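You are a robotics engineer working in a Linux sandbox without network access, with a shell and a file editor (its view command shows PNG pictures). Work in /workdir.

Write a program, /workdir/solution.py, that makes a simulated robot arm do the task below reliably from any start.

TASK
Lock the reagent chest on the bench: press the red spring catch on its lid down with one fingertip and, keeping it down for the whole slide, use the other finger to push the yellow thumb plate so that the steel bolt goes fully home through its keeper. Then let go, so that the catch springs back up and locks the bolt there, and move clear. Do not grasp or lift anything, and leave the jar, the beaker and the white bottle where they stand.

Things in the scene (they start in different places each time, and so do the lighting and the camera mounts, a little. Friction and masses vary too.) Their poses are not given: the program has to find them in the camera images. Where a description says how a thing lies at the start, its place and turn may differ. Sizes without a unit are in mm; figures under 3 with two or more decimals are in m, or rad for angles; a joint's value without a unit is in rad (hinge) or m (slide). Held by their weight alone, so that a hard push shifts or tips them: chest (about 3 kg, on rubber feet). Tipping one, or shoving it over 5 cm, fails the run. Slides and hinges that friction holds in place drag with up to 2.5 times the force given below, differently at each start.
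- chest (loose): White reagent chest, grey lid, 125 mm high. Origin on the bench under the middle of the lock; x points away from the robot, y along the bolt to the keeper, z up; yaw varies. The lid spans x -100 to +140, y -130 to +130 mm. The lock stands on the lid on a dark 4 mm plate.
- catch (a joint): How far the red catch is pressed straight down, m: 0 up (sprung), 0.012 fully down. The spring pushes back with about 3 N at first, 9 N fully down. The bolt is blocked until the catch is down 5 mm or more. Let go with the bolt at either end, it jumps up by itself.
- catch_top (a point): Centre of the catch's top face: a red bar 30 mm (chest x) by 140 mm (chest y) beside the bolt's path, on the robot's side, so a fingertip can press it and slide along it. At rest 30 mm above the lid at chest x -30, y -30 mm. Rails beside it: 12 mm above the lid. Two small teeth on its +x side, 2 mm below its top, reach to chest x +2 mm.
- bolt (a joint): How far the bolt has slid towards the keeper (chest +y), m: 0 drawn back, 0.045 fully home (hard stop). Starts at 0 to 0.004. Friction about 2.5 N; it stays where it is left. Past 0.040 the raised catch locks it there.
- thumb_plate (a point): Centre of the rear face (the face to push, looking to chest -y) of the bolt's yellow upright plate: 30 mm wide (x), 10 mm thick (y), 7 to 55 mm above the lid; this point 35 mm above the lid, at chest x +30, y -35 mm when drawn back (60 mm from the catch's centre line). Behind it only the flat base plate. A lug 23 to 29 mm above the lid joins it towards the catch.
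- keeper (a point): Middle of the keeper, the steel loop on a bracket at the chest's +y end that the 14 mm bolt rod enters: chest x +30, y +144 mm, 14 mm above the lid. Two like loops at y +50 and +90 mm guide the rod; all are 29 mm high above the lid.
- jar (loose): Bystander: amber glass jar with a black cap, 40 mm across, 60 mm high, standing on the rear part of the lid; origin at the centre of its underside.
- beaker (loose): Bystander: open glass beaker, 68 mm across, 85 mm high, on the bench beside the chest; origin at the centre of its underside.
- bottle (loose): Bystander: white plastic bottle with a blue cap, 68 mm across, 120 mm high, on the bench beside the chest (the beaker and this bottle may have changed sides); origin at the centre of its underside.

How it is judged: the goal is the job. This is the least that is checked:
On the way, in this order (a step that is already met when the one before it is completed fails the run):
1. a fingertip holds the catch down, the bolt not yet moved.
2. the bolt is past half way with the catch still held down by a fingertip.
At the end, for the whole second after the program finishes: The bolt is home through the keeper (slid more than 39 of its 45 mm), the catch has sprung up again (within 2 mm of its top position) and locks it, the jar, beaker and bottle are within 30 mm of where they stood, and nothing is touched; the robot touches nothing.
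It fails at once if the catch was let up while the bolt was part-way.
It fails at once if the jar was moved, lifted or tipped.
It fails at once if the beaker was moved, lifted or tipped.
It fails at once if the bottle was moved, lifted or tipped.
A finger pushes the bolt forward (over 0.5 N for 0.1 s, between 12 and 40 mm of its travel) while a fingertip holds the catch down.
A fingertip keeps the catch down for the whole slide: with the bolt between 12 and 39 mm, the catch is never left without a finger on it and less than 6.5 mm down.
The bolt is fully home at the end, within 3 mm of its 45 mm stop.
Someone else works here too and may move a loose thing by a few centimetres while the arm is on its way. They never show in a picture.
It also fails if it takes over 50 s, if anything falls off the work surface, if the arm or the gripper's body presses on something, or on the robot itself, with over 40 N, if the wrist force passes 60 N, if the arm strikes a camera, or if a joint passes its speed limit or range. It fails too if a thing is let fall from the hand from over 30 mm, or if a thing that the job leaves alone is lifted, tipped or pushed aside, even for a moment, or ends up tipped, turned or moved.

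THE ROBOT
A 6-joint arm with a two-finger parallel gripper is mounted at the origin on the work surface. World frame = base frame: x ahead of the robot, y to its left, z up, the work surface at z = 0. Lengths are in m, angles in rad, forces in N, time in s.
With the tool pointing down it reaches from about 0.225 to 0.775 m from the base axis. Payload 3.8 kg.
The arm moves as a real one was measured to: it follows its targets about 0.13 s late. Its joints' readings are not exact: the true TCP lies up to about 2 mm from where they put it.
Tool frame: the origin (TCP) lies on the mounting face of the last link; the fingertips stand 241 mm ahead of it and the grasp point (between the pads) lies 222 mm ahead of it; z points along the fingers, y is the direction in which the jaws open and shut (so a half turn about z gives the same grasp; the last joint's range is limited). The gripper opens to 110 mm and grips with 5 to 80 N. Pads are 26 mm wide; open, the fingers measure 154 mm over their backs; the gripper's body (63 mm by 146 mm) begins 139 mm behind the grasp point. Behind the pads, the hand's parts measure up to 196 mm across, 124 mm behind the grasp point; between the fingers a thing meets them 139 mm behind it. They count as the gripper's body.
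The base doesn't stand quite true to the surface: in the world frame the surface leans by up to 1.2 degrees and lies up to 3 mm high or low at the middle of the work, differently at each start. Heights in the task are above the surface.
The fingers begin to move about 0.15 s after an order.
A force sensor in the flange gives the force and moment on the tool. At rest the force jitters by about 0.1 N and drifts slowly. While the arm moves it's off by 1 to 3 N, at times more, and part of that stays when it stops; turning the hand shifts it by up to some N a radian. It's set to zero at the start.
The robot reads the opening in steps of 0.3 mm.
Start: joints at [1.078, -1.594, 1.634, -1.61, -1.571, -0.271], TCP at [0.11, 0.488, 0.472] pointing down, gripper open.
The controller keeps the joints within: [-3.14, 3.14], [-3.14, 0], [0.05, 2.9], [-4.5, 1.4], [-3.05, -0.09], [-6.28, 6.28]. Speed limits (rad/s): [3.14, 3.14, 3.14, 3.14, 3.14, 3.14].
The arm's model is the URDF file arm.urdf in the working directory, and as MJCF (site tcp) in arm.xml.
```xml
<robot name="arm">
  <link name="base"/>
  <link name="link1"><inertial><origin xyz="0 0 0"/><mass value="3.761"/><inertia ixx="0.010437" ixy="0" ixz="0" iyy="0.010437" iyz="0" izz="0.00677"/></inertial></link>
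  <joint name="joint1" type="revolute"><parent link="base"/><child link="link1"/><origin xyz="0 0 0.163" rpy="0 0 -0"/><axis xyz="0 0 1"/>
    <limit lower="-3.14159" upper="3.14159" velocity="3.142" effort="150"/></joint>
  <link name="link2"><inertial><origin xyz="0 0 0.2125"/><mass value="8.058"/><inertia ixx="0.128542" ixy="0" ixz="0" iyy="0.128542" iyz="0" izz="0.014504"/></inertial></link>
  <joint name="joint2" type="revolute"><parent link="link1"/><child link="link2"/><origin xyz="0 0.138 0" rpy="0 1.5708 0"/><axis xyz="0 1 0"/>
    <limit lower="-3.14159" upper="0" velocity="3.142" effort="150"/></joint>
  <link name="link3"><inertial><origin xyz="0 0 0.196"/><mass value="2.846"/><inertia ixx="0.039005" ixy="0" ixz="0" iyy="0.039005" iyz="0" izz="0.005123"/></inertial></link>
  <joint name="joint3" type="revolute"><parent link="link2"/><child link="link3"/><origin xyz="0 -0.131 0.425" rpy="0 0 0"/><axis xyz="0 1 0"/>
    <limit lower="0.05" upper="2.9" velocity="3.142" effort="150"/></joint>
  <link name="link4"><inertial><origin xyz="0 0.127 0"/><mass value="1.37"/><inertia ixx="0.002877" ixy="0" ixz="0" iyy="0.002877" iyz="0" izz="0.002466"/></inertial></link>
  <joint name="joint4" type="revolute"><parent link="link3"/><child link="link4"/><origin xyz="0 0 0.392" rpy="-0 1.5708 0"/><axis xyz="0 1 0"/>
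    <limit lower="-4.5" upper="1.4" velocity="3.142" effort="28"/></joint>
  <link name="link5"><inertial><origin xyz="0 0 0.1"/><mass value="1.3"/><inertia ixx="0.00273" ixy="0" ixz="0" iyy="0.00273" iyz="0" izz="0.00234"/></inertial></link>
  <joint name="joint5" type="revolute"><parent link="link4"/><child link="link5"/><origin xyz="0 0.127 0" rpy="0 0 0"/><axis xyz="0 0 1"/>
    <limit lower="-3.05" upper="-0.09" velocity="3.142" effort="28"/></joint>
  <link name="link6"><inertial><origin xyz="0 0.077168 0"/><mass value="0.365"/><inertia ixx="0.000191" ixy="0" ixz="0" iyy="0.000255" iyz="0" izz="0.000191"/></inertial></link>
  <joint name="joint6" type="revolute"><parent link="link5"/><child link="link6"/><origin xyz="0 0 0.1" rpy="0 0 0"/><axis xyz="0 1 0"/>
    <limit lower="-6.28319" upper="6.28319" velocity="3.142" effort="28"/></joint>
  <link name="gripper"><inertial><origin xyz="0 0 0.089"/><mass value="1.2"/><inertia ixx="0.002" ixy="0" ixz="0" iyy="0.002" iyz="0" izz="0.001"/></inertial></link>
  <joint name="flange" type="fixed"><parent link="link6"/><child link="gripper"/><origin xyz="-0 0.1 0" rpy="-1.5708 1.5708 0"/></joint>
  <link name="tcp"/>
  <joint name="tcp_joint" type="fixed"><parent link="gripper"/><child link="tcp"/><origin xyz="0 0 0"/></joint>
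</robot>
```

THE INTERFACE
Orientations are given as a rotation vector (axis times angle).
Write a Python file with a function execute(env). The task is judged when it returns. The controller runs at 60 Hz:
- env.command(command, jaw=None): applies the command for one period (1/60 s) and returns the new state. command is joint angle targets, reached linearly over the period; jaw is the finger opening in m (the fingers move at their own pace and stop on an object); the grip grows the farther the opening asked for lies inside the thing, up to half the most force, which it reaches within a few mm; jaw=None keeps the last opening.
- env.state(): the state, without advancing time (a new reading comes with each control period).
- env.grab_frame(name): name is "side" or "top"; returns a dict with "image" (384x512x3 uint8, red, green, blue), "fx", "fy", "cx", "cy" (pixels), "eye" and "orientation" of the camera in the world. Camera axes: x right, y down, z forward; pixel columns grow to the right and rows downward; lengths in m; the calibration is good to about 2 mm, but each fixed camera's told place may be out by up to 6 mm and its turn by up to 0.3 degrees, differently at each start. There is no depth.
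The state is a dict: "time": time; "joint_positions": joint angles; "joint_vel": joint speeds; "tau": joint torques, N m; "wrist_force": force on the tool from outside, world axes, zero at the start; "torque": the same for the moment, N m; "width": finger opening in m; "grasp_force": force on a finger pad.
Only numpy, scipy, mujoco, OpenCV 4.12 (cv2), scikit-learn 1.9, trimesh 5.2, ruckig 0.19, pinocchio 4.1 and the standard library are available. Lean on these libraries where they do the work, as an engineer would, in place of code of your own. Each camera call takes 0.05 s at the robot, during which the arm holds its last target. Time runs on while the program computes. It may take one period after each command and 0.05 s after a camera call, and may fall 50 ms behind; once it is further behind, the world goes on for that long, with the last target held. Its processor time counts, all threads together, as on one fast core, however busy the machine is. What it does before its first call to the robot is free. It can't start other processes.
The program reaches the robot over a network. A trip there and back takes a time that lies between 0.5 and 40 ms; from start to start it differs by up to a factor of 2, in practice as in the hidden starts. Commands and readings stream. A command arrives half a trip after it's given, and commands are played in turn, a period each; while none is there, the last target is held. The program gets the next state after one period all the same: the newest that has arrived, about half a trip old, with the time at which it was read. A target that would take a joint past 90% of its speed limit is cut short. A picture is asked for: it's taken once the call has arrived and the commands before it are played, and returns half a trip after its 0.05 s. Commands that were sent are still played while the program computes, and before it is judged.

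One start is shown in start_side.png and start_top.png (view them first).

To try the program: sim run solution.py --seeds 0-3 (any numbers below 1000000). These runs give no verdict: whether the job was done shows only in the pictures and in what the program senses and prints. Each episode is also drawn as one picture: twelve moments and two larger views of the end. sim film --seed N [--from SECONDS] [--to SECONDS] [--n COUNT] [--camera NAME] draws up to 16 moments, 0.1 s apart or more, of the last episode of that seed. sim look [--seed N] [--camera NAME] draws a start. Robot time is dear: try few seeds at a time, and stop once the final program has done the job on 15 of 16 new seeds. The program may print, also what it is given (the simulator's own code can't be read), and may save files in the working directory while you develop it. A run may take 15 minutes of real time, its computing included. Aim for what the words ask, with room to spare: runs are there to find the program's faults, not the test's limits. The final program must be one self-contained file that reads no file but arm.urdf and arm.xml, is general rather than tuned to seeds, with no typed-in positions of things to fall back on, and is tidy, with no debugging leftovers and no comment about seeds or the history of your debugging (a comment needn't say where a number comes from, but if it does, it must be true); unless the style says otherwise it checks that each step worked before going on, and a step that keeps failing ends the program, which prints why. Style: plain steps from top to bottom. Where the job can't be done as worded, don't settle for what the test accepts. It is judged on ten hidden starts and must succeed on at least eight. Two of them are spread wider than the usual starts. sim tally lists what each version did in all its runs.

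View /workdir/start_side.png

View /workdir/start_top.png

```bash
cd /workdir; ls -la; cat arm.xml; sim --help; sim run --help; sim look --help; sim film --help; nproc
```

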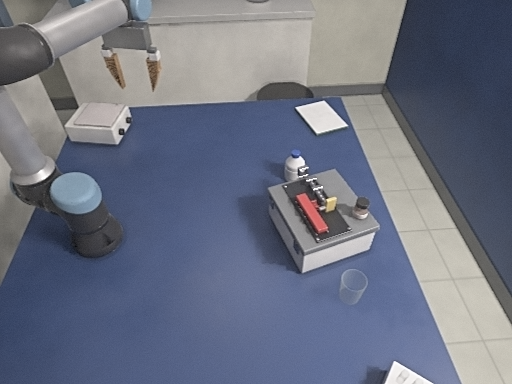

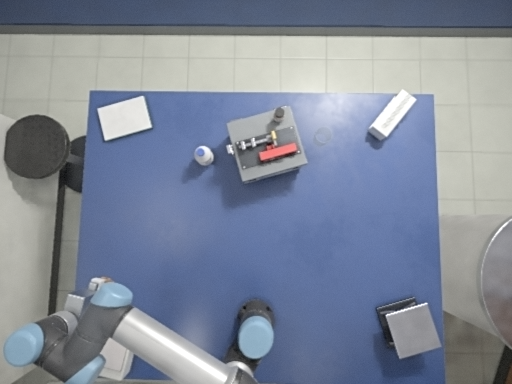

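```text
total 508
drwxr-xr-x  3 agent agent   4096 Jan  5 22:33 .
drwxr-xr-x 23 root  root    4096 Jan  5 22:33 ..
-rw-r--r--  1 agent agent   2848 Jan  1  1970 arm.urdf
-rw-r--r--  1 agent agent   1902 Jan  1  1970 arm.xml
drwxr-xr-x  2 agent agent   4096 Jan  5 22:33 pics
-rw-r--r--  1 agent agent 262452 Jan  1  1970 start_side.png
-rw-r--r--  1 agent agent 232409 Jan  1  1970 start_top.png
<mujoco model="arm">
  <compiler angle="radian" eulerseq="XYZ"/>
  <worldbody>
    <body name="link1" pos="0 0 0.163" euler="0 0 -0">
      <joint name="joint1" axis="0 0 1" range="-3.14159 3.14159" armature="2.93"/>
      <inertial pos="0 0 0" mass="3.761" fullinertia="0.010437 0.010437 0.00677 0 0 0"/>
      <body name="link2" pos="0 0.138 0" euler="0 1.5708 0">
        <joint name="joint2" axis="0 1 0" range="-3.14159 0" armature="2.94"/>
        <inertial pos="0 0 0.2125" mass="8.058" fullinertia="0.128542 0.128542 0.014504 0 0 0"/>
        <body name="link3" pos="0 -0.131 0.425" euler="0 0 0">
          <joint name="joint3" axis="0 1 0" range="0.05 2.9" armature="2.6"/>
          <inertial pos="0 0 0.196" mass="2.846" fullinertia="0.039005 0.039005 0.005123 0 0 0"/>
          <body name="link4" pos="0 0 0.392" euler="-0 1.5708 0">
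            <joint name="joint4" axis="0 1 0" range="-4.5 1.4" armature="0.307"/>
            <inertial pos="0 0.127 0" mass="1.37" fullinertia="0.002877 0.002877 0.002466 0 0 0"/>
            <body name="link5" pos="0 0.127 0" euler="0 0 0">
              <joint name="joint5" axis="0 0 1" range="-3.05 -0.09" armature="0.302"/>
              <inertial pos="0 0 0.1" mass="1.3" fullinertia="0.00273 0.00273 0.00234 0 0 0"/>
              <body name="link6" pos="0 0 0.1" euler="0 0 0">
                <joint name="joint6" axis="0 1 0" range="-6.28319 6.28319" armature="0.292"/>
                <inertial pos="0 0.077168 0" mass="0.365" fullinertia="0.000191 0.000255 0.000191 0 0 0"/>
                <body name="gripper" pos="-0 0.1 0" euler="-1.5708 1.5708 0">
                  <inertial pos="0 0 0.089" mass="1.2" diaginertia="0.002 0.002 0.001"/>
                  <site name="tcp" pos="0 0 0"/>
                </body>
              </body>
            </body>
          </body>
        </body>
      </body>
    </body>
  </worldbody>
</mujoco>usage: sim [-h] {run,look,film,tally} ...

positional arguments:
  {run,look,film,tally}

options:
  -h, --help            show this help message and exit
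usage: sim run [-h] [--seeds SEEDS] [--film] program

positional arguments:
  program

options:
  -h, --help     show this help message and exit
  --seeds SEEDS
  --film
usage: sim look [-h] [--seed SEED] [--camera CAMERA]

options:
  -h, --help       show this help message and exit
  --seed SEED
  --camera CAMERA
usage: sim film [-h] [--seed SEED] [--from START] [--to STOP] [--n N]
                [--camera CAMERA]

options:
  -h, --help       show this help message and exit
  --seed SEED
  --from START
  --to STOP
  --n N
  --camera CAMERA
4
```

```bash
cd /workdir; mkdir -p dev; cat > dev/grab.py <<'E'
import numpy as np, pickle, time
def execute(env):
    fr={n:[env.grab_frame(n) for _ in range(3)] for n in("side","top")}
    s=env.state(); print(s)
    for n in fr: print(n,{k:v for k,v in fr[n][0].items() if k!='image'})
    tag="%05d"%(int(abs(fr['side'][0]['eye'][0])*1e6)%100000)
    pickle.dump(fr,open(f'/workdir/dev/f_{tag}.pkl','wb')); print(tag)
E
sim run dev/grab.py --seeds 0-3; for s in 4 5 6 7 8 9; do sim look --seed $s; done; ls pics dev
```

```text
seed 0: ran (1.62 s)
  peaks (forces smoothed over 0.04 s; joint_speed as a share of its limit): {'wrist_N': 0.02, 'joint_speed': 0.0}
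  printed:
    {'time': 0.325, 'joint_positions': array([ 1.077696, -1.59426 ,  1.633776, -1.61028 , -1.570812, -0.271308]), 'joint_vel': array([ 1.34900781e-04,  2.22614384e-04,  6.35632507e-05, -2.70082971e-04,
           -5.16581917e-04, -3.28952810e-04]), 'tau': array([ 3.75551990e-03, -2.38720918e+01, -2.45163735e+01, -2.83011419e+00,
            1.13348680e-02,  3.52554290e-03]), 'wrist_force': array([-0.05109109,  0.07596782,  0.0478173 ]), 'torque': array([2.13855539e-03, 9.80475899e-04, 1.53581473e-05]), 'grasp_force': 0.0, 'width': 0.11054399999999999}
    side {'fx': 373.4752558142629, 'fy': 373.4752558142629, 'cx': 258.0484716275204, 'cy': 194.72354742590014, 'eye': array([ 0.44467178, -0.77984458,  0.93664087]), 'orientation': array([-2.37361468,  0.08769592, -0.0407099 ])}
    top {'fx': 304.6951803058547, 'fy': 304.6951803058547, 'cx': 250.75594012297165, 'cy': 189.6453849561348, 'eye': array([ 0.40263075, -0.00481533,  1.25479724]), 'orientation': array([-2.16214909,  2.17899554, -0.08961342])}
    44671
seed 1: ran (1.62 s)
  peaks (forces smoothed over 0.04 s; joint_speed as a share of its limit): {'wrist_N': 0.03, 'joint_speed': 0.0}
  printed:
    {'time': 0.325, 'joint_positions': array([ 1.077732, -1.594332,  1.633836, -1.610292, -1.570848, -0.271272]), 'joint_vel': array([ 7.32914511e-04,  2.32947008e-04,  3.59218668e-04,  3.84282260e-05,
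           -5.17358562e-04, -7.30590596e-04]), 'tau': array([-4.99799437e-01, -2.30528113e+01, -2.46039656e+01, -2.82111943e+00,
           -4.47199740e-02,  1.62755432e-02]), 'wrist_force': array([-0.03659676,  0.0918694 , -0.02500186]), 'torque': array([ 0.00019039,  0.00317042, -0.00041569]), 'grasp_force': 0.0, 'width': 0.11054399999999999}
    side {'fx': 373.4752558142629, 'fy': 373.4752558142629, 'cx': 258.0484716275204, 'cy': 194.72354742590014, 'eye': array([ 0.4597844 , -0.75398977,  0.95866931]), 'orientation': array([-2.39565065,  0.13813747, -0.00367548])}
    top {'fx': 304.6951803058547, 'fy': 304.6951803058547, 'cx': 250.75594012297165, 'cy': 189.6453849561348, 'eye': array([0.40580028, 0.02112346, 1.27490066]), 'orientation': array([-2.15585932,  2.1998315 , -0.09173241])}
    59784
seed 2: ran (1.62 s)
  peaks (forces smoothed over 0.04 s; joint_speed as a share of its limit): {'wrist_N': 0.02, 'joint_speed': 0.0}
  printed:
    {'time': 0.325, 'joint_positions': array([ 1.077708, -1.594308,  1.633788, -1.610304, -1.570764, -0.271272]), 'joint_vel': array([-0.00055898,  0.00016529, -0.00076075,  0.00021607,  0.00017164,
            0.00058691]), 'tau': array([  0.1438848 , -24.03784709, -24.5024947 ,  -2.77679465,
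            -0.02880902,  -0.02809225]), 'wrist_force': array([ 0.09199484,  0.12216215, -0.00866028]), 'torque': array([-0.00138382,  0.0044555 , -0.00077582]), 'grasp_force': 0.0, 'width': 0.11054399999999999}
    side {'fx': 373.4752558142629, 'fy': 373.4752558142629, 'cx': 258.0484716275204, 'cy': 194.72354742590014, 'eye': array([ 0.43676903, -0.76461041,  0.96736847]), 'orientation': array([-2.40607795,  0.10645219, -0.05812323])}
    top {'fx': 304.6951803058547, 'fy': 304.6951803058547, 'cx': 250.75594012297165, 'cy': 189.6453849561348, 'eye': array([0.39162322, 0.01894504, 1.27780546]), 'orientation': array([-2.19189915,  2.15899529, -0.12161885])}
    36769
seed 3: ran (1.62 s)
  peaks (forces smoothed over 0.04 s; joint_speed as a share of its limit): {'wrist_N': 0.02, 'joint_speed': 0.0}
  printed:
    {'time': 0.325, 'joint_positions': array([ 1.077708, -1.594236,  1.633764, -1.610244, -1.570824, -0.271296]), 'joint_vel': array([ 1.75532224e-04,  4.94687191e-04,  3.64584730e-04, -1.94501409e-04,
            7.93567867e-04,  2.93175682e-05]), 'tau': array([ 5.90557084e-01, -2.40264753e+01, -2.44915916e+01, -2.78558779e+00,
            2.21652854e-02, -8.82188108e-03]), 'wrist_force': array([-0.05771748, -0.18567531, -0.10785726]), 'torque': array([ 0.00094566,  0.00327002, -0.00668906]), 'grasp_force': 0.0, 'width': 0.11054399999999999}
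    side {'fx': 373.4752558142629, 'fy': 373.4752558142629, 'cx': 258.0484716275204, 'cy': 194.72354742590014, 'eye': array([ 0.40524719, -0.75092153,  0.93502088]), 'orientation': array([-2.39022373,  0.0912277 , -0.0727507 ])}
    top {'fx': 304.6951803058547, 'fy': 304.6951803058547, 'cx': 250.75594012297165, 'cy': 189.6453849561348, 'eye': array([0.38379395, 0.01252942, 1.27513483]), 'orientation': array([-2.19500212,  2.14506567, -0.07763931])}
    05247
4 run
picture: /workdir/pics/look_1.png
picture: /workdir/pics/look_2.png
picture: /workdir/pics/look_3.png
picture: /workdir/pics/look_4.png
picture: /workdir/pics/look_5.png
picture: /workdir/pics/look_6.png
dev:
f_05247.pkl
f_36769.pkl
f_44671.pkl
f_59784.pkl
grab.py

pics:
look_1.png
look_2.png
look_3.png
look_4.png
look_5.png
look_6.png
```

```bash
cd /workdir; cat > dev/crop.py <<'E'
import pickle,glob,cv2,numpy as np
rows=[]
for t in ['44671','59784','36769','05247']:
    fr=pickle.load(open(f'dev/f_{t}.pkl','rb')); r=[]
    for n in fr:
        im=np.mean([f['image'] for f in fr[n]],0); print(np.std(fr[n][0]['image'].astype(float)-fr[n][1]['image']))
        m=(im[...,0]-np.maximum(im[...,1],im[...,2]))>70
        y,x=np.median(np.argwhere(m),0).astype(int)
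        h=64 if n=='side' else 48
        r.append(cv2.resize(im[y-h:y+h,x-h:x+h,::-1].astype(np.uint8),(768,768),interpolation=cv2.INTER_CUBIC))
    rows.append(np.hstack(r))
cv2.imwrite('dev/a.png',np.vstack(rows[:2]));cv2.imwrite('dev/b.png',np.vstack(rows[2:]))
ims=[cv2.imread(f'pics/look_{i}.png') for i in range(1,7)];print(ims[0].shape)
cv2.imwrite('dev/c.png',np.vstack([np.hstack(ims[i:i+2]) for i in (0,2,4)]))
E
python3 dev/crop.py
```

View /workdir/dev/a.png

View /workdir/dev/b.png

View /workdir/dev/c.png

```text
2.818149587756777
1.836200000868155
2.706850190664437
1.7361878216861215
2.936544298140744
numpy/_core/fromnumeric.py:3860: RuntimeWarning: Mean of empty slice.
  return _methods._mean(a, axis=axis, dtype=dtype,
numpy/_core/_methods.py:136: RuntimeWarning: invalid value encountered in divide
  ret = um.true_divide(
/workdir/dev/crop.py:8: RuntimeWarning: invalid value encountered in cast
  y,x=np.median(np.argwhere(m),0).astype(int)
/workdir/dev/crop.py:10: RuntimeWarning: overflow encountered in scalar subtract
  r.append(cv2.resize(im[y-h:y+h,x-h:x+h,::-1].astype(np.uint8),(768,768),interpolation=cv2.INTER_CUBIC))
Traceback (most recent call last):
  File "/workdir/dev/crop.py", line 10, in <module>
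    r.append(cv2.resize(im[y-h:y+h,x-h:x+h,::-1].astype(np.uint8),(768,768),interpolation=cv2.INTER_CUBIC))
             ~~~~~~~~~~^^^^^^^^^^^^^^^^^^^^^^^^^^^^^^^^^^^^^^^^^^^^^^^^^^^^^^^^^^^^^^^^^^^^^^^^^^^^^^^^^^^
cv2.error: OpenCV(4.12.0) /io/opencv/modules/imgproc/src/resize.cpp:4208: error: (-215:Assertion failed) !ssize.empty() in function 'resize'
```

```text
The path /workdir/dev/a.png does not exist. Please provide a valid path.
```

```text
The path /workdir/dev/b.png does not exist. Please provide a valid path.
```

```text
The path /workdir/dev/c.png does not exist. Please provide a valid path.
```

```bash
cd /workdir; sed -i 's/m=(im\[...,0\]-np.maximum(im\[...,1\],im\[...,2\]))>70/m=(im[...,0]-np.maximum(im[...,1],im[...,2]));m=m>.7*m.max()/' dev/crop.py; python3 dev/crop.py
```

View /workdir/dev/a.png

View /workdir/dev/b.png

View /workdir/dev/c.png

```text
2.818149587756777
1.836200000868155
2.706850190664437
1.7361878216861215
2.936544298140744
1.9259604822902063
2.7906124752182753
1.808101943143042
(384, 512, 3)
```

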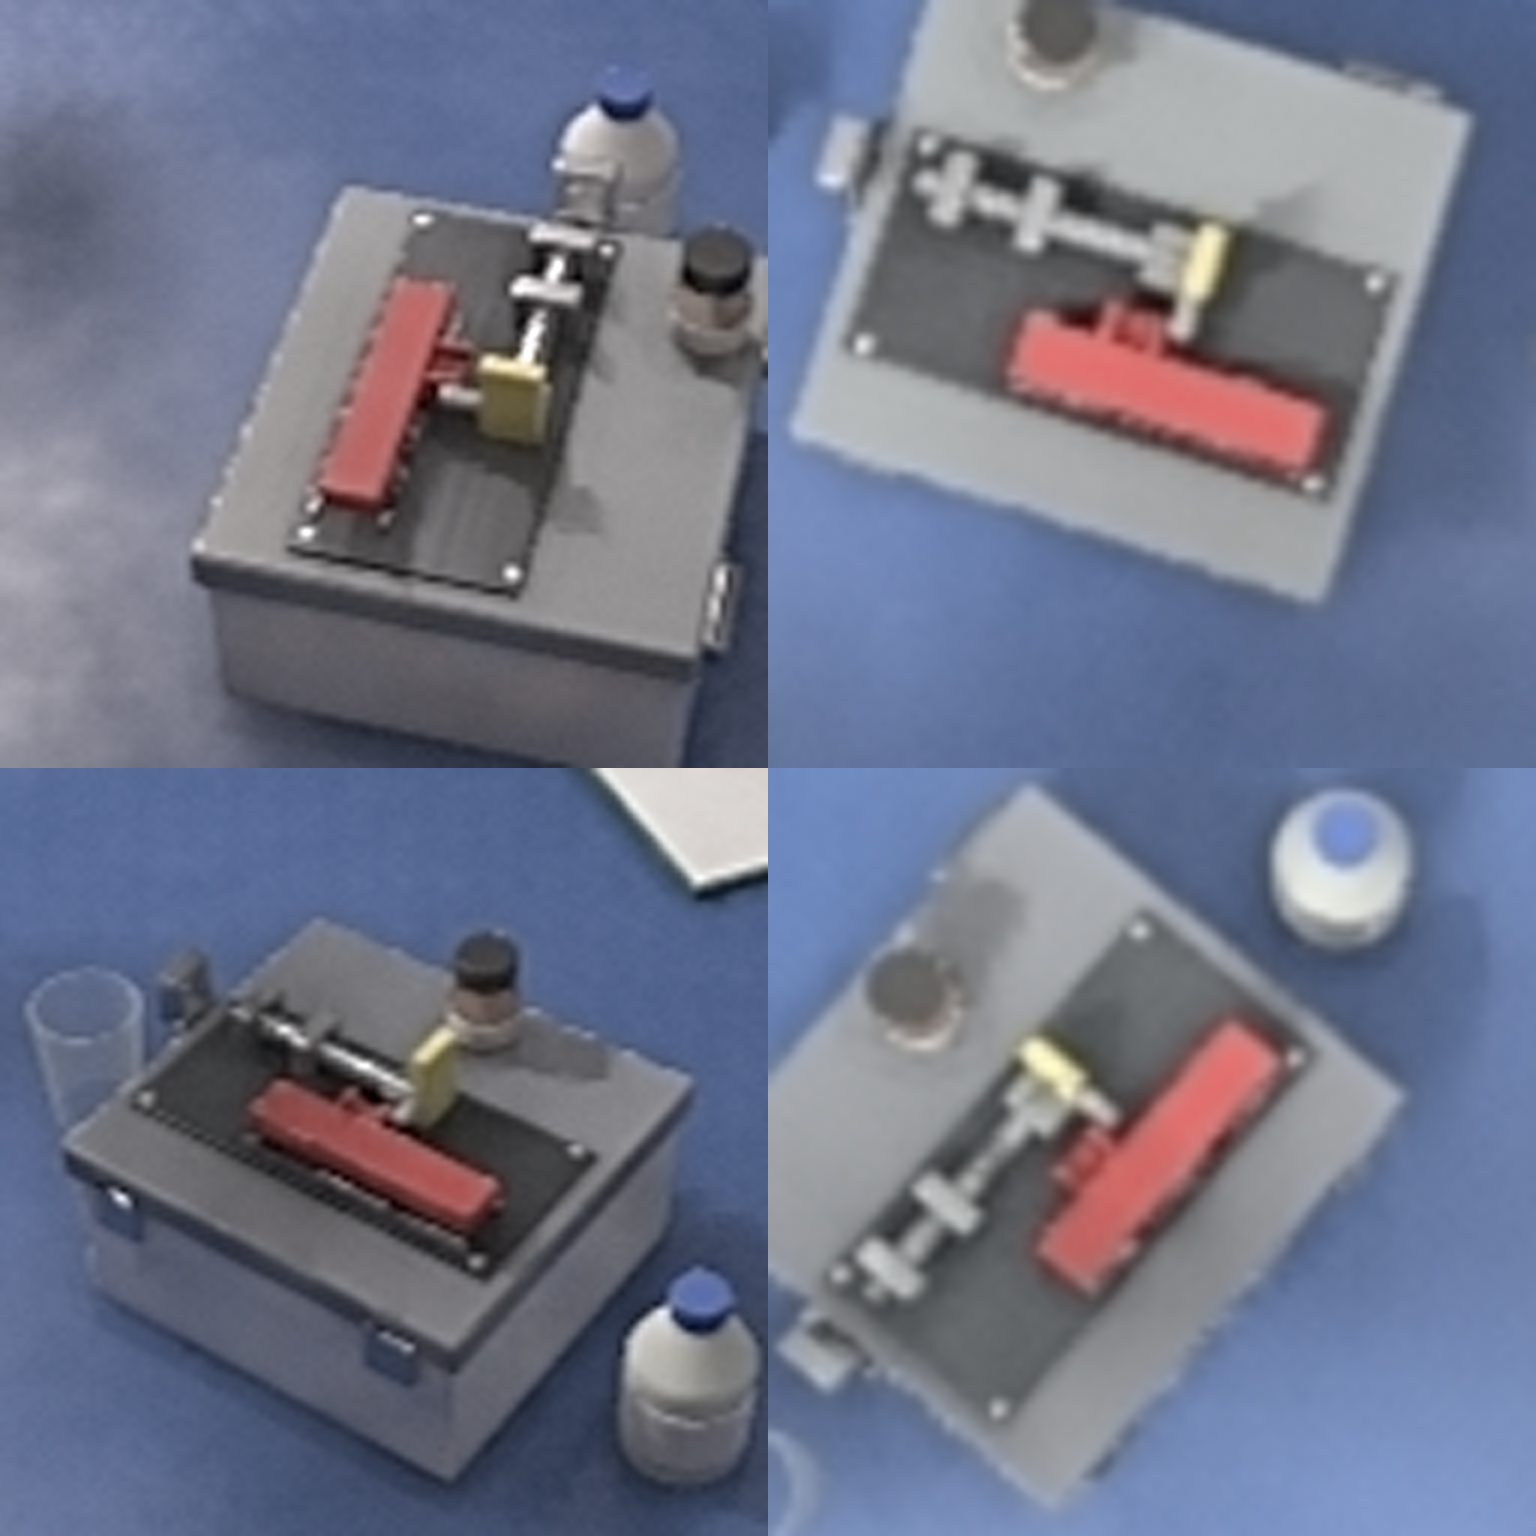

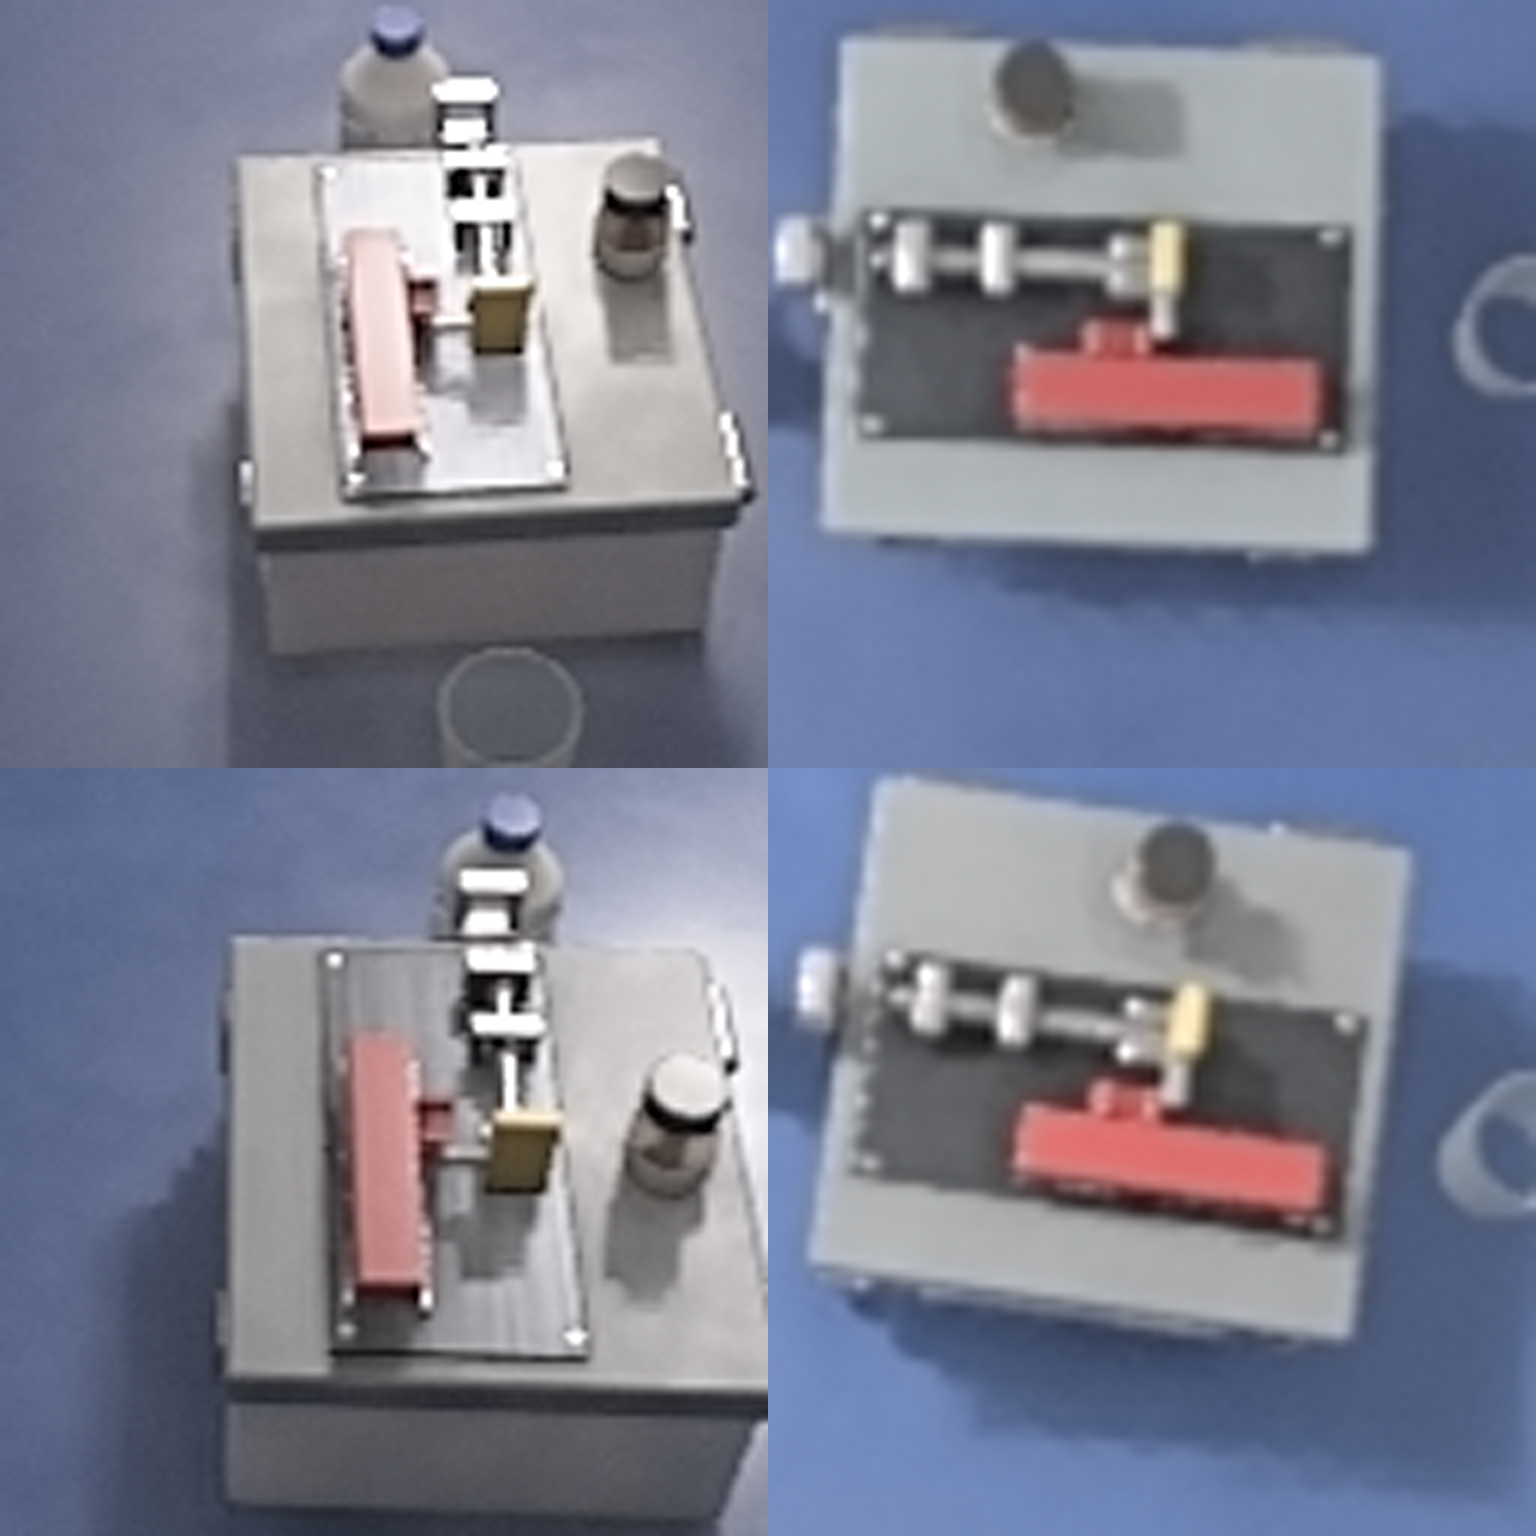

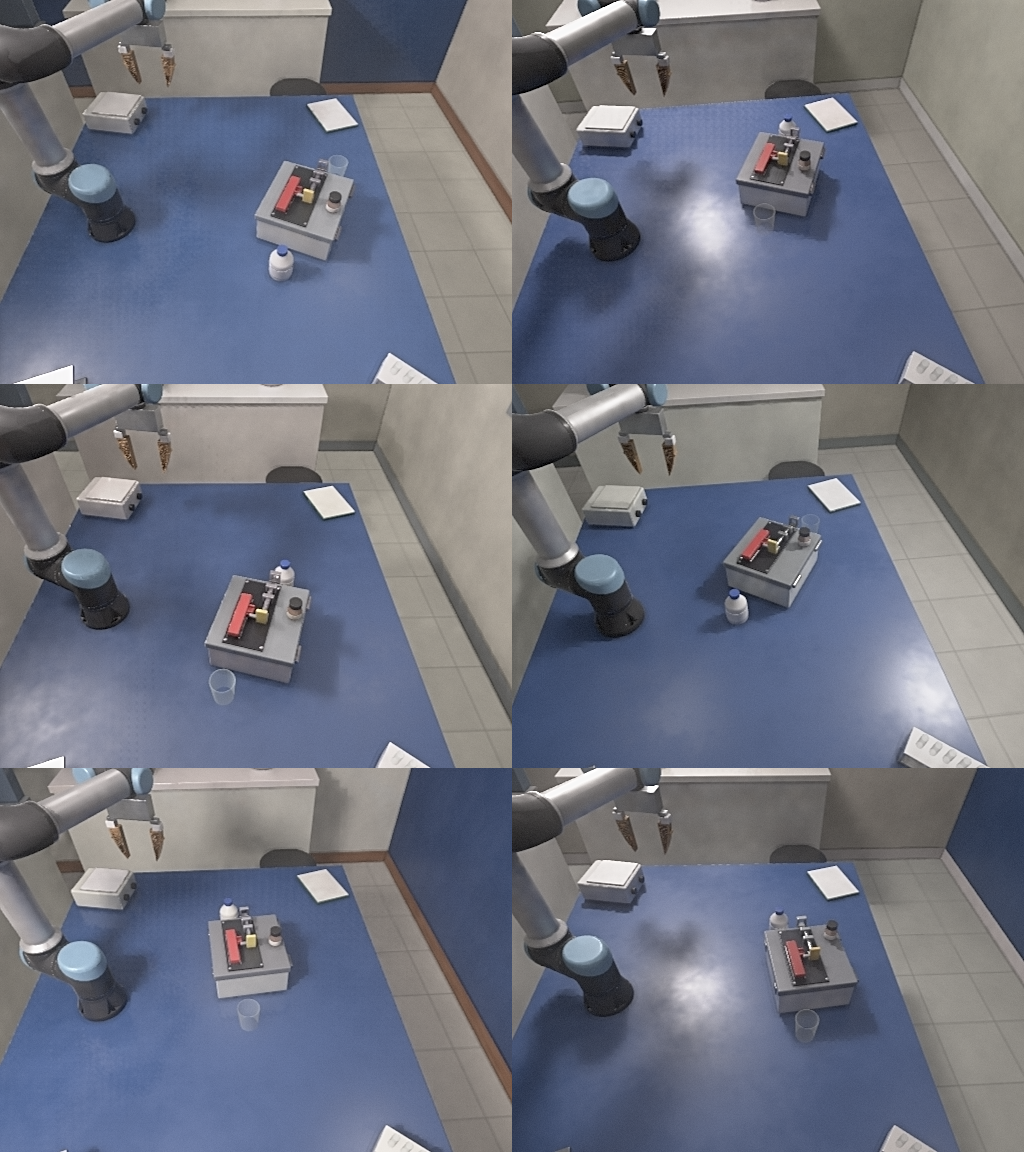

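```bash
cd /workdir; cat > dev/col.py <<'E'
import pickle,glob,cv2,numpy as np
rows=[]
for t in ['44671','59784','36769','05247']:
    fr=pickle.load(open(f'dev/f_{t}.pkl','rb')); r=[]
    for n in fr:
        im=np.mean([f['image'] for f in fr[n]],0)
        R,G,B=im.transpose(2,0,1)
        red=R-G-np.abs(G-B)*1.0; yel=G-B-np.abs(R-G)
        y,x=np.median(np.argwhere(red>.7*red.max()),0).astype(int); h=48
        print(t,n,red.max(),yel[y-h:y+h,x-h:x+h].max(),im[y,x])
        for m in (red,yel): r.append(cv2.resize(cv2.applyColorMap(np.clip(m[y-h:y+h,x-h:x+h]*2.5,0,255).astype(np.uint8),cv2.COLORMAP_TURBO),(384,384),interpolation=cv2.INTER_NEAREST))
    rows.append(np.hstack(r))
cv2.imwrite('dev/a.png',np.vstack(rows))
E
python3 dev/col.py
```

View /workdir/dev/a.png

```text
44671 side 84.33333333333333 28.000000000000014 [188.33333333 107.         106.        ]
44671 top 112.66666666666666 36.666666666666686 [223.66666667 112.33333333 111.        ]
59784 side 89.00000000000001 32.33333333333334 [162.  81.  80.]
59784 top 111.33333333333333 43.0 [212.66666667 107.         105.33333333]
36769 side 32.33333333333334 16.666666666666657 [239.         215.         211.33333333]
36769 top 104.66666666666667 27.0 [204.         100.33333333 100.        ]
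05247 side 61.333333333333314 15.999999999999986 [200.         142.         140.66666667]
05247 top 114.00000000000001 27.99999999999997 [222.66666667 109.33333333 108.33333333]
```

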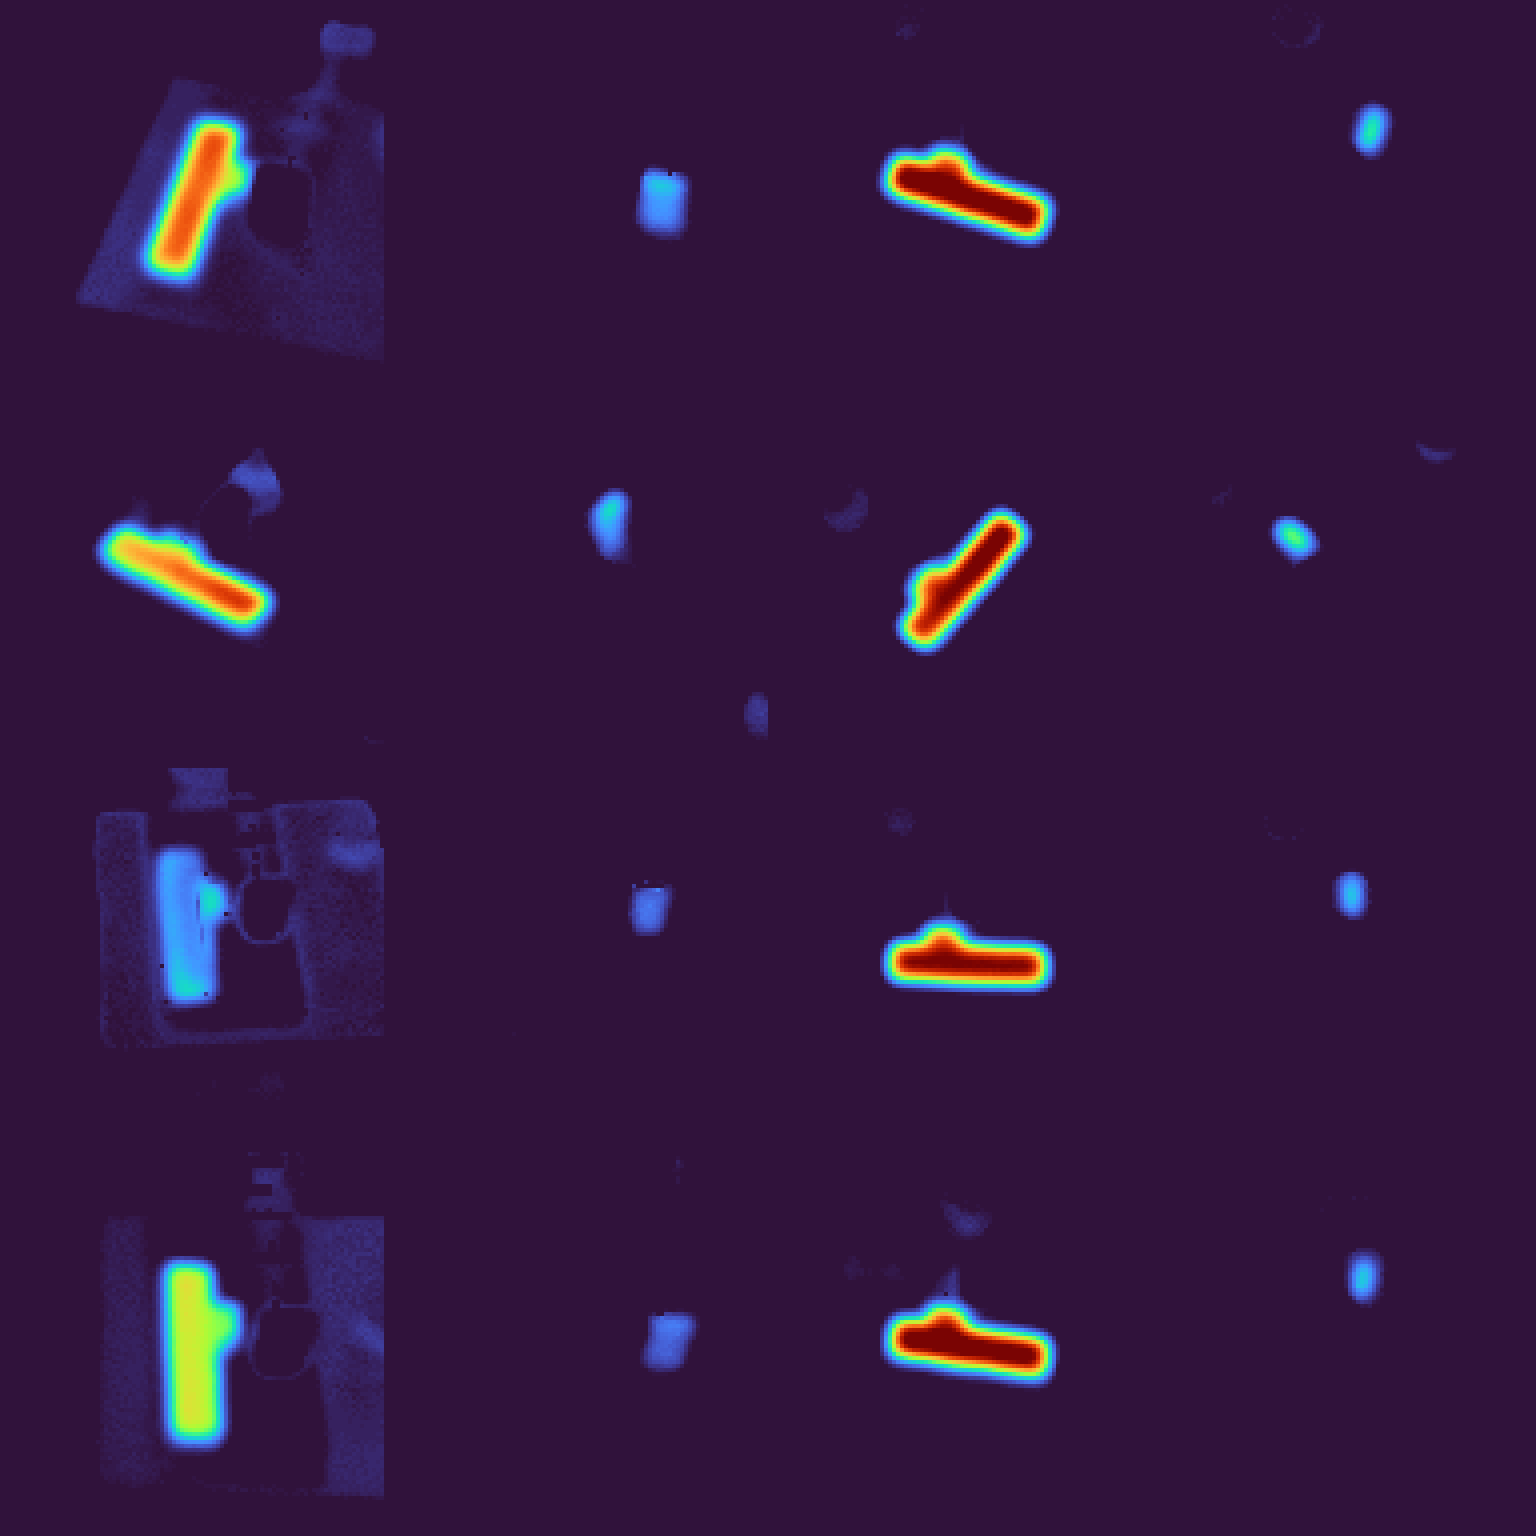

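```bash
cd /workdir; cat > dev/head.py <<'E'
"""Lock the reagent chest.

The hand points down with its jaws across the lock, one fingertip over the red
catch and the other behind the yellow thumb plate. It comes down to press the
catch, then travels along the bolt, so that the first finger slides on the catch
while the second pushes the bolt home. The cameras give the chest's place; the
wrist force gives the catch's depth and the end of the bolt's travel.
"""
from dataclasses import dataclass

import cv2
import mujoco
import numpy as np
from scipy.optimize import least_squares
from scipy.spatial import ConvexHull
from scipy.spatial.transform import Rotation

# The chest, in its own frame (m). A box is (lowest corner, highest corner).
LID_Z = 0.125
LID = ((-0.100, -0.130, LID_Z), (0.140, 0.130, LID_Z))
LOCK_AREA = ((-0.070, -0.120, LID_Z), (0.060, 0.070, LID_Z + 0.055))
CATCH = ((-0.045, -0.100, LID_Z + 0.018), (-0.015, 0.040, LID_Z + 0.030))
TEETH = ((-0.015, -0.022, LID_Z + 0.018), (0.002, 0.008, LID_Z + 0.028))
PLATE = ((0.015, -0.035, LID_Z + 0.007), (0.045, -0.025, LID_Z + 0.055))
CATCH_TOP = np.array([-0.030, -0.030, LID_Z + 0.030])
PLATE_FACE_Y = -0.035
CATCH_TRAVEL = 0.012
BOLT_TRAVEL = 0.045

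# The robot.
PERIOD = 1 / 60
FINGER_LENGTH = 0.241
CAMERAS = ("top", "side")


class StepFailed(Exception):
    """A step did not work; the message says why."""


@dataclass
class Chest:
    """Where the chest stands, and how far its bolt has slid."""
    origin: np.ndarray
    yaw: float
    bolt: float

    @property
    def axes(self):
        c, s = np.cos(self.yaw), np.sin(self.yaw)
        return np.array([[c, -s, 0], [s, c, 0], [0, 0, 1]])

    def to_world(self, points):
        return np.asarray(points) @ self.axes.T + self.origin

    def from_world(self, points):
        return (points - self.origin) @ self.axes


# ---------------------------------------------------------------- seeing

class View:
    """A picture from one camera, averaged over a few frames, with its geometry."""

    def __init__(self, env, name, count=2):
        frames = [env.grab_frame(name) for _ in range(count)]
        f = frames[0]
        self.image = np.mean([frame["image"] for frame in frames], axis=0, dtype=np.float32)
        self.grey = cv2.cvtColor(self.image, cv2.COLOR_RGB2GRAY)
        self.eye = np.asarray(f["eye"])
        lens = np.array([[f["fx"], 0, f["cx"]], [0, f["fy"], f["cy"]], [0, 0, 1]])
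        self.matrix = lens @ Rotation.from_rotvec(f["orientation"]).as_matrix().T

    def project_box(self, chest, box, slide=0.0):
        corners = np.stack(np.meshgrid(*zip(*box)), axis=-1).reshape(-1, 3) + [0, slide, 0]
        pixels = (chest.to_world(corners) - self.eye) @ self.matrix.T
        return pixels[:, :2] / pixels[:, 2:]

    def on_plane(self, pixels, height):
        rays = np.c_[pixels, np.ones(len(pixels))] @ np.linalg.inv(self.matrix).T
        return self.eye + rays * (height - self.eye[2]) / rays[:, 2:]


def coverage(corners, grid):
    """Share of each pixel of the grid that lies in the convex hull of the corners."""
    edges = ConvexHull(corners).equations
    return np.clip(0.5 - (grid @ edges[:, :2].T + edges[:, 2]).max(axis=-1), 0, 1)


def red_bars(view):
    """Yield a rough chest pose for each red patch within reach that is shaped like the catch."""
    r, g, b = cv2.split(view.image)
    redness = r - g - np.abs(g - b)
    for level in (45, 28, 16):
        count, labels, stats, _ = cv2.connectedComponentsWithStats(np.uint8(redness > level))
        for label in range(1, count):
            if not 100 < stats[label, cv2.CC_STAT_AREA] < 2500:
                continue
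            points = view.on_plane(np.argwhere(labels == label)[:, ::-1], CATCH_TOP[2])[:, :2]
            centre = points.mean(axis=0)
            spread, directions = np.linalg.eigh(np.cov(points.T))
            width, length = np.sqrt(12 * np.abs(spread))
            if 0.11 < length < 0.19 and 0.02 < width < 0.07 and np.linalg.norm(centre) < 0.9:
                across = directions[:, 0] * np.copysign(1, directions[:, 0] @ centre)
                for x, y in (across, -across):
                    chest = Chest(np.zeros(3), np.arctan2(y, x), BOLT_TRAVEL / 2)
                    chest.origin[:2] = centre - chest.to_world(CATCH_TOP)[:2]
                    yield chest


def fit_lock(view, guess):
    """Fit the outlines of the catch and the plate to a view's colours; None if they don't fit."""
    area = view.project_box(guess, LOCK_AREA)
    left, top = np.maximum(area.min(axis=0) - 6, 0).astype(int)
    right, bottom = np.minimum(area.max(axis=0) + 6, view.grey.shape[::-1]).astype(int)
    grid = np.stack(np.meshgrid(np.arange(left, right), np.arange(top, bottom)), axis=-1) * 1.0
    inside = coverage(area, grid) > 0
    chroma = -np.diff(view.image[top:bottom, left:right][inside], axis=1)  # r - g, g - b

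    def explain(p):
        chest = Chest(np.array([p[0], p[1], 0.0]), p[2], p[3])
        parts = ((CATCH, 0.0), (PLATE, chest.bolt), (TEETH, 0.0), (LID, 0.0))
        layers = np.dstack([coverage(view.project_box(chest, *part), grid) for part in parts])
        layers = cv2.GaussianBlur(layers, (0, 0), 1.6)[inside]  # the cameras smear colour
        layers = np.c_[layers, np.ones(len(layers))]
        colours = np.linalg.solve(layers.T @ layers + 0.1 * np.eye(5), layers.T @ chroma)
        return (layers @ colours - chroma).ravel(), colours, chest

    starts = [[*guess.origin[:2], guess.yaw, bolt] for bolt in np.linspace(0, BOLT_TRAVEL, 4)]
    start = max(starts, key=lambda p: explain(p)[1][1, 1])
    best = least_squares(lambda p: explain(p)[0], start, x_scale=[1, 1, 10, 1], ftol=1e-4, max_nfev=15)
    error, colours, chest = explain(best.x)
    unexplained = np.sum(error ** 2) / np.sum((chroma - chroma.mean(axis=0)) ** 2)
    red_and_yellow = colours[0, 0] > 12 and colours[1, 1] > 12
    if unexplained < 0.35 and red_and_yellow and -0.012 < chest.bolt < BOLT_TRAVEL + 0.012:
        return chest
    return None


def find_chest(views):
    """The chest as the views show it together; None if none shows it or they disagree."""
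    sightings = []
    for view in views:
        chest = next(filter(None, (fit_lock(view, guess) for guess in red_bars(view))), None)
        if chest:
            sightings.append((view.eye, chest))
    if not sightings or np.ptp([chest.origin for _, chest in sightings], axis=0).max() > 0.030:
        return None

    # The catch lies near each camera's line of sight to it, and near its nominal height.
    weight = np.diag([0.0, 0.0, 1.0])
    weighted = weight @ CATCH_TOP
    for eye, chest in sightings:
        ray = chest.to_world(CATCH_TOP) - eye
        off_ray = np.eye(3) - np.outer(ray, ray) / (ray @ ray)
        weight += off_ray
        weighted += off_ray @ eye
    yaw = np.angle(sum(np.exp(1j * chest.yaw) for _, chest in sightings))
    merged = Chest(np.zeros(3), yaw, np.mean([chest.bolt for _, chest in sightings]))
    merged.origin = np.linalg.solve(weight, weighted) - merged.to_world(CATCH_TOP)
    return merged


def share_in_place(chest, before, now):
    """Share of the corner features on the lid that two views of one camera show at the same spot."""
    mask = np.zeros(before.grey.shape, np.uint8)
    cv2.fillConvexPoly(mask, cv2.convexHull(np.int32(before.project_box(chest, LID))), 1)
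    corners = cv2.goodFeaturesToTrack(before.grey, 40, 0.005, 4, mask=mask)
    same = []
    for x, y in corners[:, 0].tolist():
        old, new = (cv2.getRectSubPix(view.grey, (9, 9), (x, y)) for view in (before, now))
        same.append(cv2.matchTemplate(new, old, cv2.TM_CCOEFF_NORMED).item() > 0.85)
    return np.mean(same)


E
cat > dev/tv.py <<'E'
import sys,pickle,time,glob; sys.path.insert(0,'dev')
src=open('dev/head.py').read().replace("    if unexplained <","    print('   ',round(unexplained,3),colours[:2].round().tolist(),(chest.origin*1e3).round(1),round(np.degrees(chest.yaw),2),round(chest.bolt*1e3,1))\n    if unexplained <")
exec(src)
class E:
    def __init__(s,fr): s.fr=fr;s.i=0
    def grab_frame(s,n): s.i+=1; return s.fr[n][s.i%len(s.fr[n])]
for t in ['44671','59784','36769','05247']:
    e=E(pickle.load(open(f'dev/f_{t}.pkl','rb')));v=[View(e,n) for n in CAMERAS]
    t0=time.process_time();c=find_chest(v);print(c,time.process_time()-t0)
    import copy
    for sh in [(0,0),(1,0),(2,0),(0,2),(3,0),(6,0),(12,0)]:
        w=copy.copy(v[1]);w.grey=np.roll(w.grey,sh,(0,1));print(sh,share_in_place(c,v[1],w),end=' ')
    print()
E
python3 dev/tv.py
```

```text
    0.01 [[113.0, 2.0], [14.0, 75.0]] [490.2 -32.2   0. ] -17.95 0.9
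    0.013 [[74.0, 2.0], [8.0, 33.0]] [483.5 -29.6   0. ] -17.31 2.5
Chest(origin=array([ 0.48687143, -0.03141762,  0.00064433]), yaw=np.float64(-0.3076978780228483), bolt=np.float64(0.0017106359342475618)) 0.12273073000000001
(0, 0) 1.0 (1, 0) 0.3 (2, 0) 0.05 (0, 2) 0.0 (3, 0) 0.025 (6, 0) 0.0 (12, 0) 0.0 
    0.012 [[108.0, 4.0], [11.0, 77.0]] [515.6 134.4   0. ] 48.34 2.3
    0.024 [[72.0, 3.0], [7.0, 33.0]] [521.6 121.2   0. ] 47.46 4.3
Chest(origin=array([ 0.51905064,  0.13129574, -0.00330571]), yaw=np.float64(0.8360717874259546), bolt=np.float64(0.0033064830001174376)) 0.10416366999999993
(0, 0) 1.0 (1, 0) 0.075 (2, 0) 0.0 (0, 2) 0.025 (3, 0) 0.0 (6, 0) 0.0 (12, 0) 0.0 
    0.012 [[104.0, 3.0], [24.0, 69.0]] [547.7  26.5   0. ] -1.18 2.3
    0.132 [[22.0, 4.0], [9.0, 24.0]] [544.4  27.6   0. ] -0.84 3.0
Chest(origin=array([5.45982289e-01, 2.68567621e-02, 3.04472858e-04]), yaw=np.float64(-0.017658756864893804), bolt=np.float64(0.002651303506116356)) 0.07354572999999998
(0, 0) 1.0 (1, 0) 0.325 (2, 0) 0.125 (0, 2) 0.0 (3, 0) 0.05 (6, 0) 0.0 (12, 0) 0.0 
    0.008 [[110.0, 3.0], [24.0, 58.0]] [ 620.9 -127.4    0. ] -7.06 1.3
    0.019 [[55.0, 3.0], [11.0, 25.0]] [ 620.2 -125.5    0. ] -7.04 4.3
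Chest(origin=array([ 6.20391401e-01, -1.26752271e-01,  5.01331253e-04]), yaw=np.float64(-0.1230744096679346), bolt=np.float64(0.0027720511860962883)) 0.09111169000000019
(0, 0) 1.0 (1, 0) 0.3 (2, 0) 0.05 (0, 2) 0.025 (3, 0) 0.0 (6, 0) 0.0 (12, 0) 0.0
```

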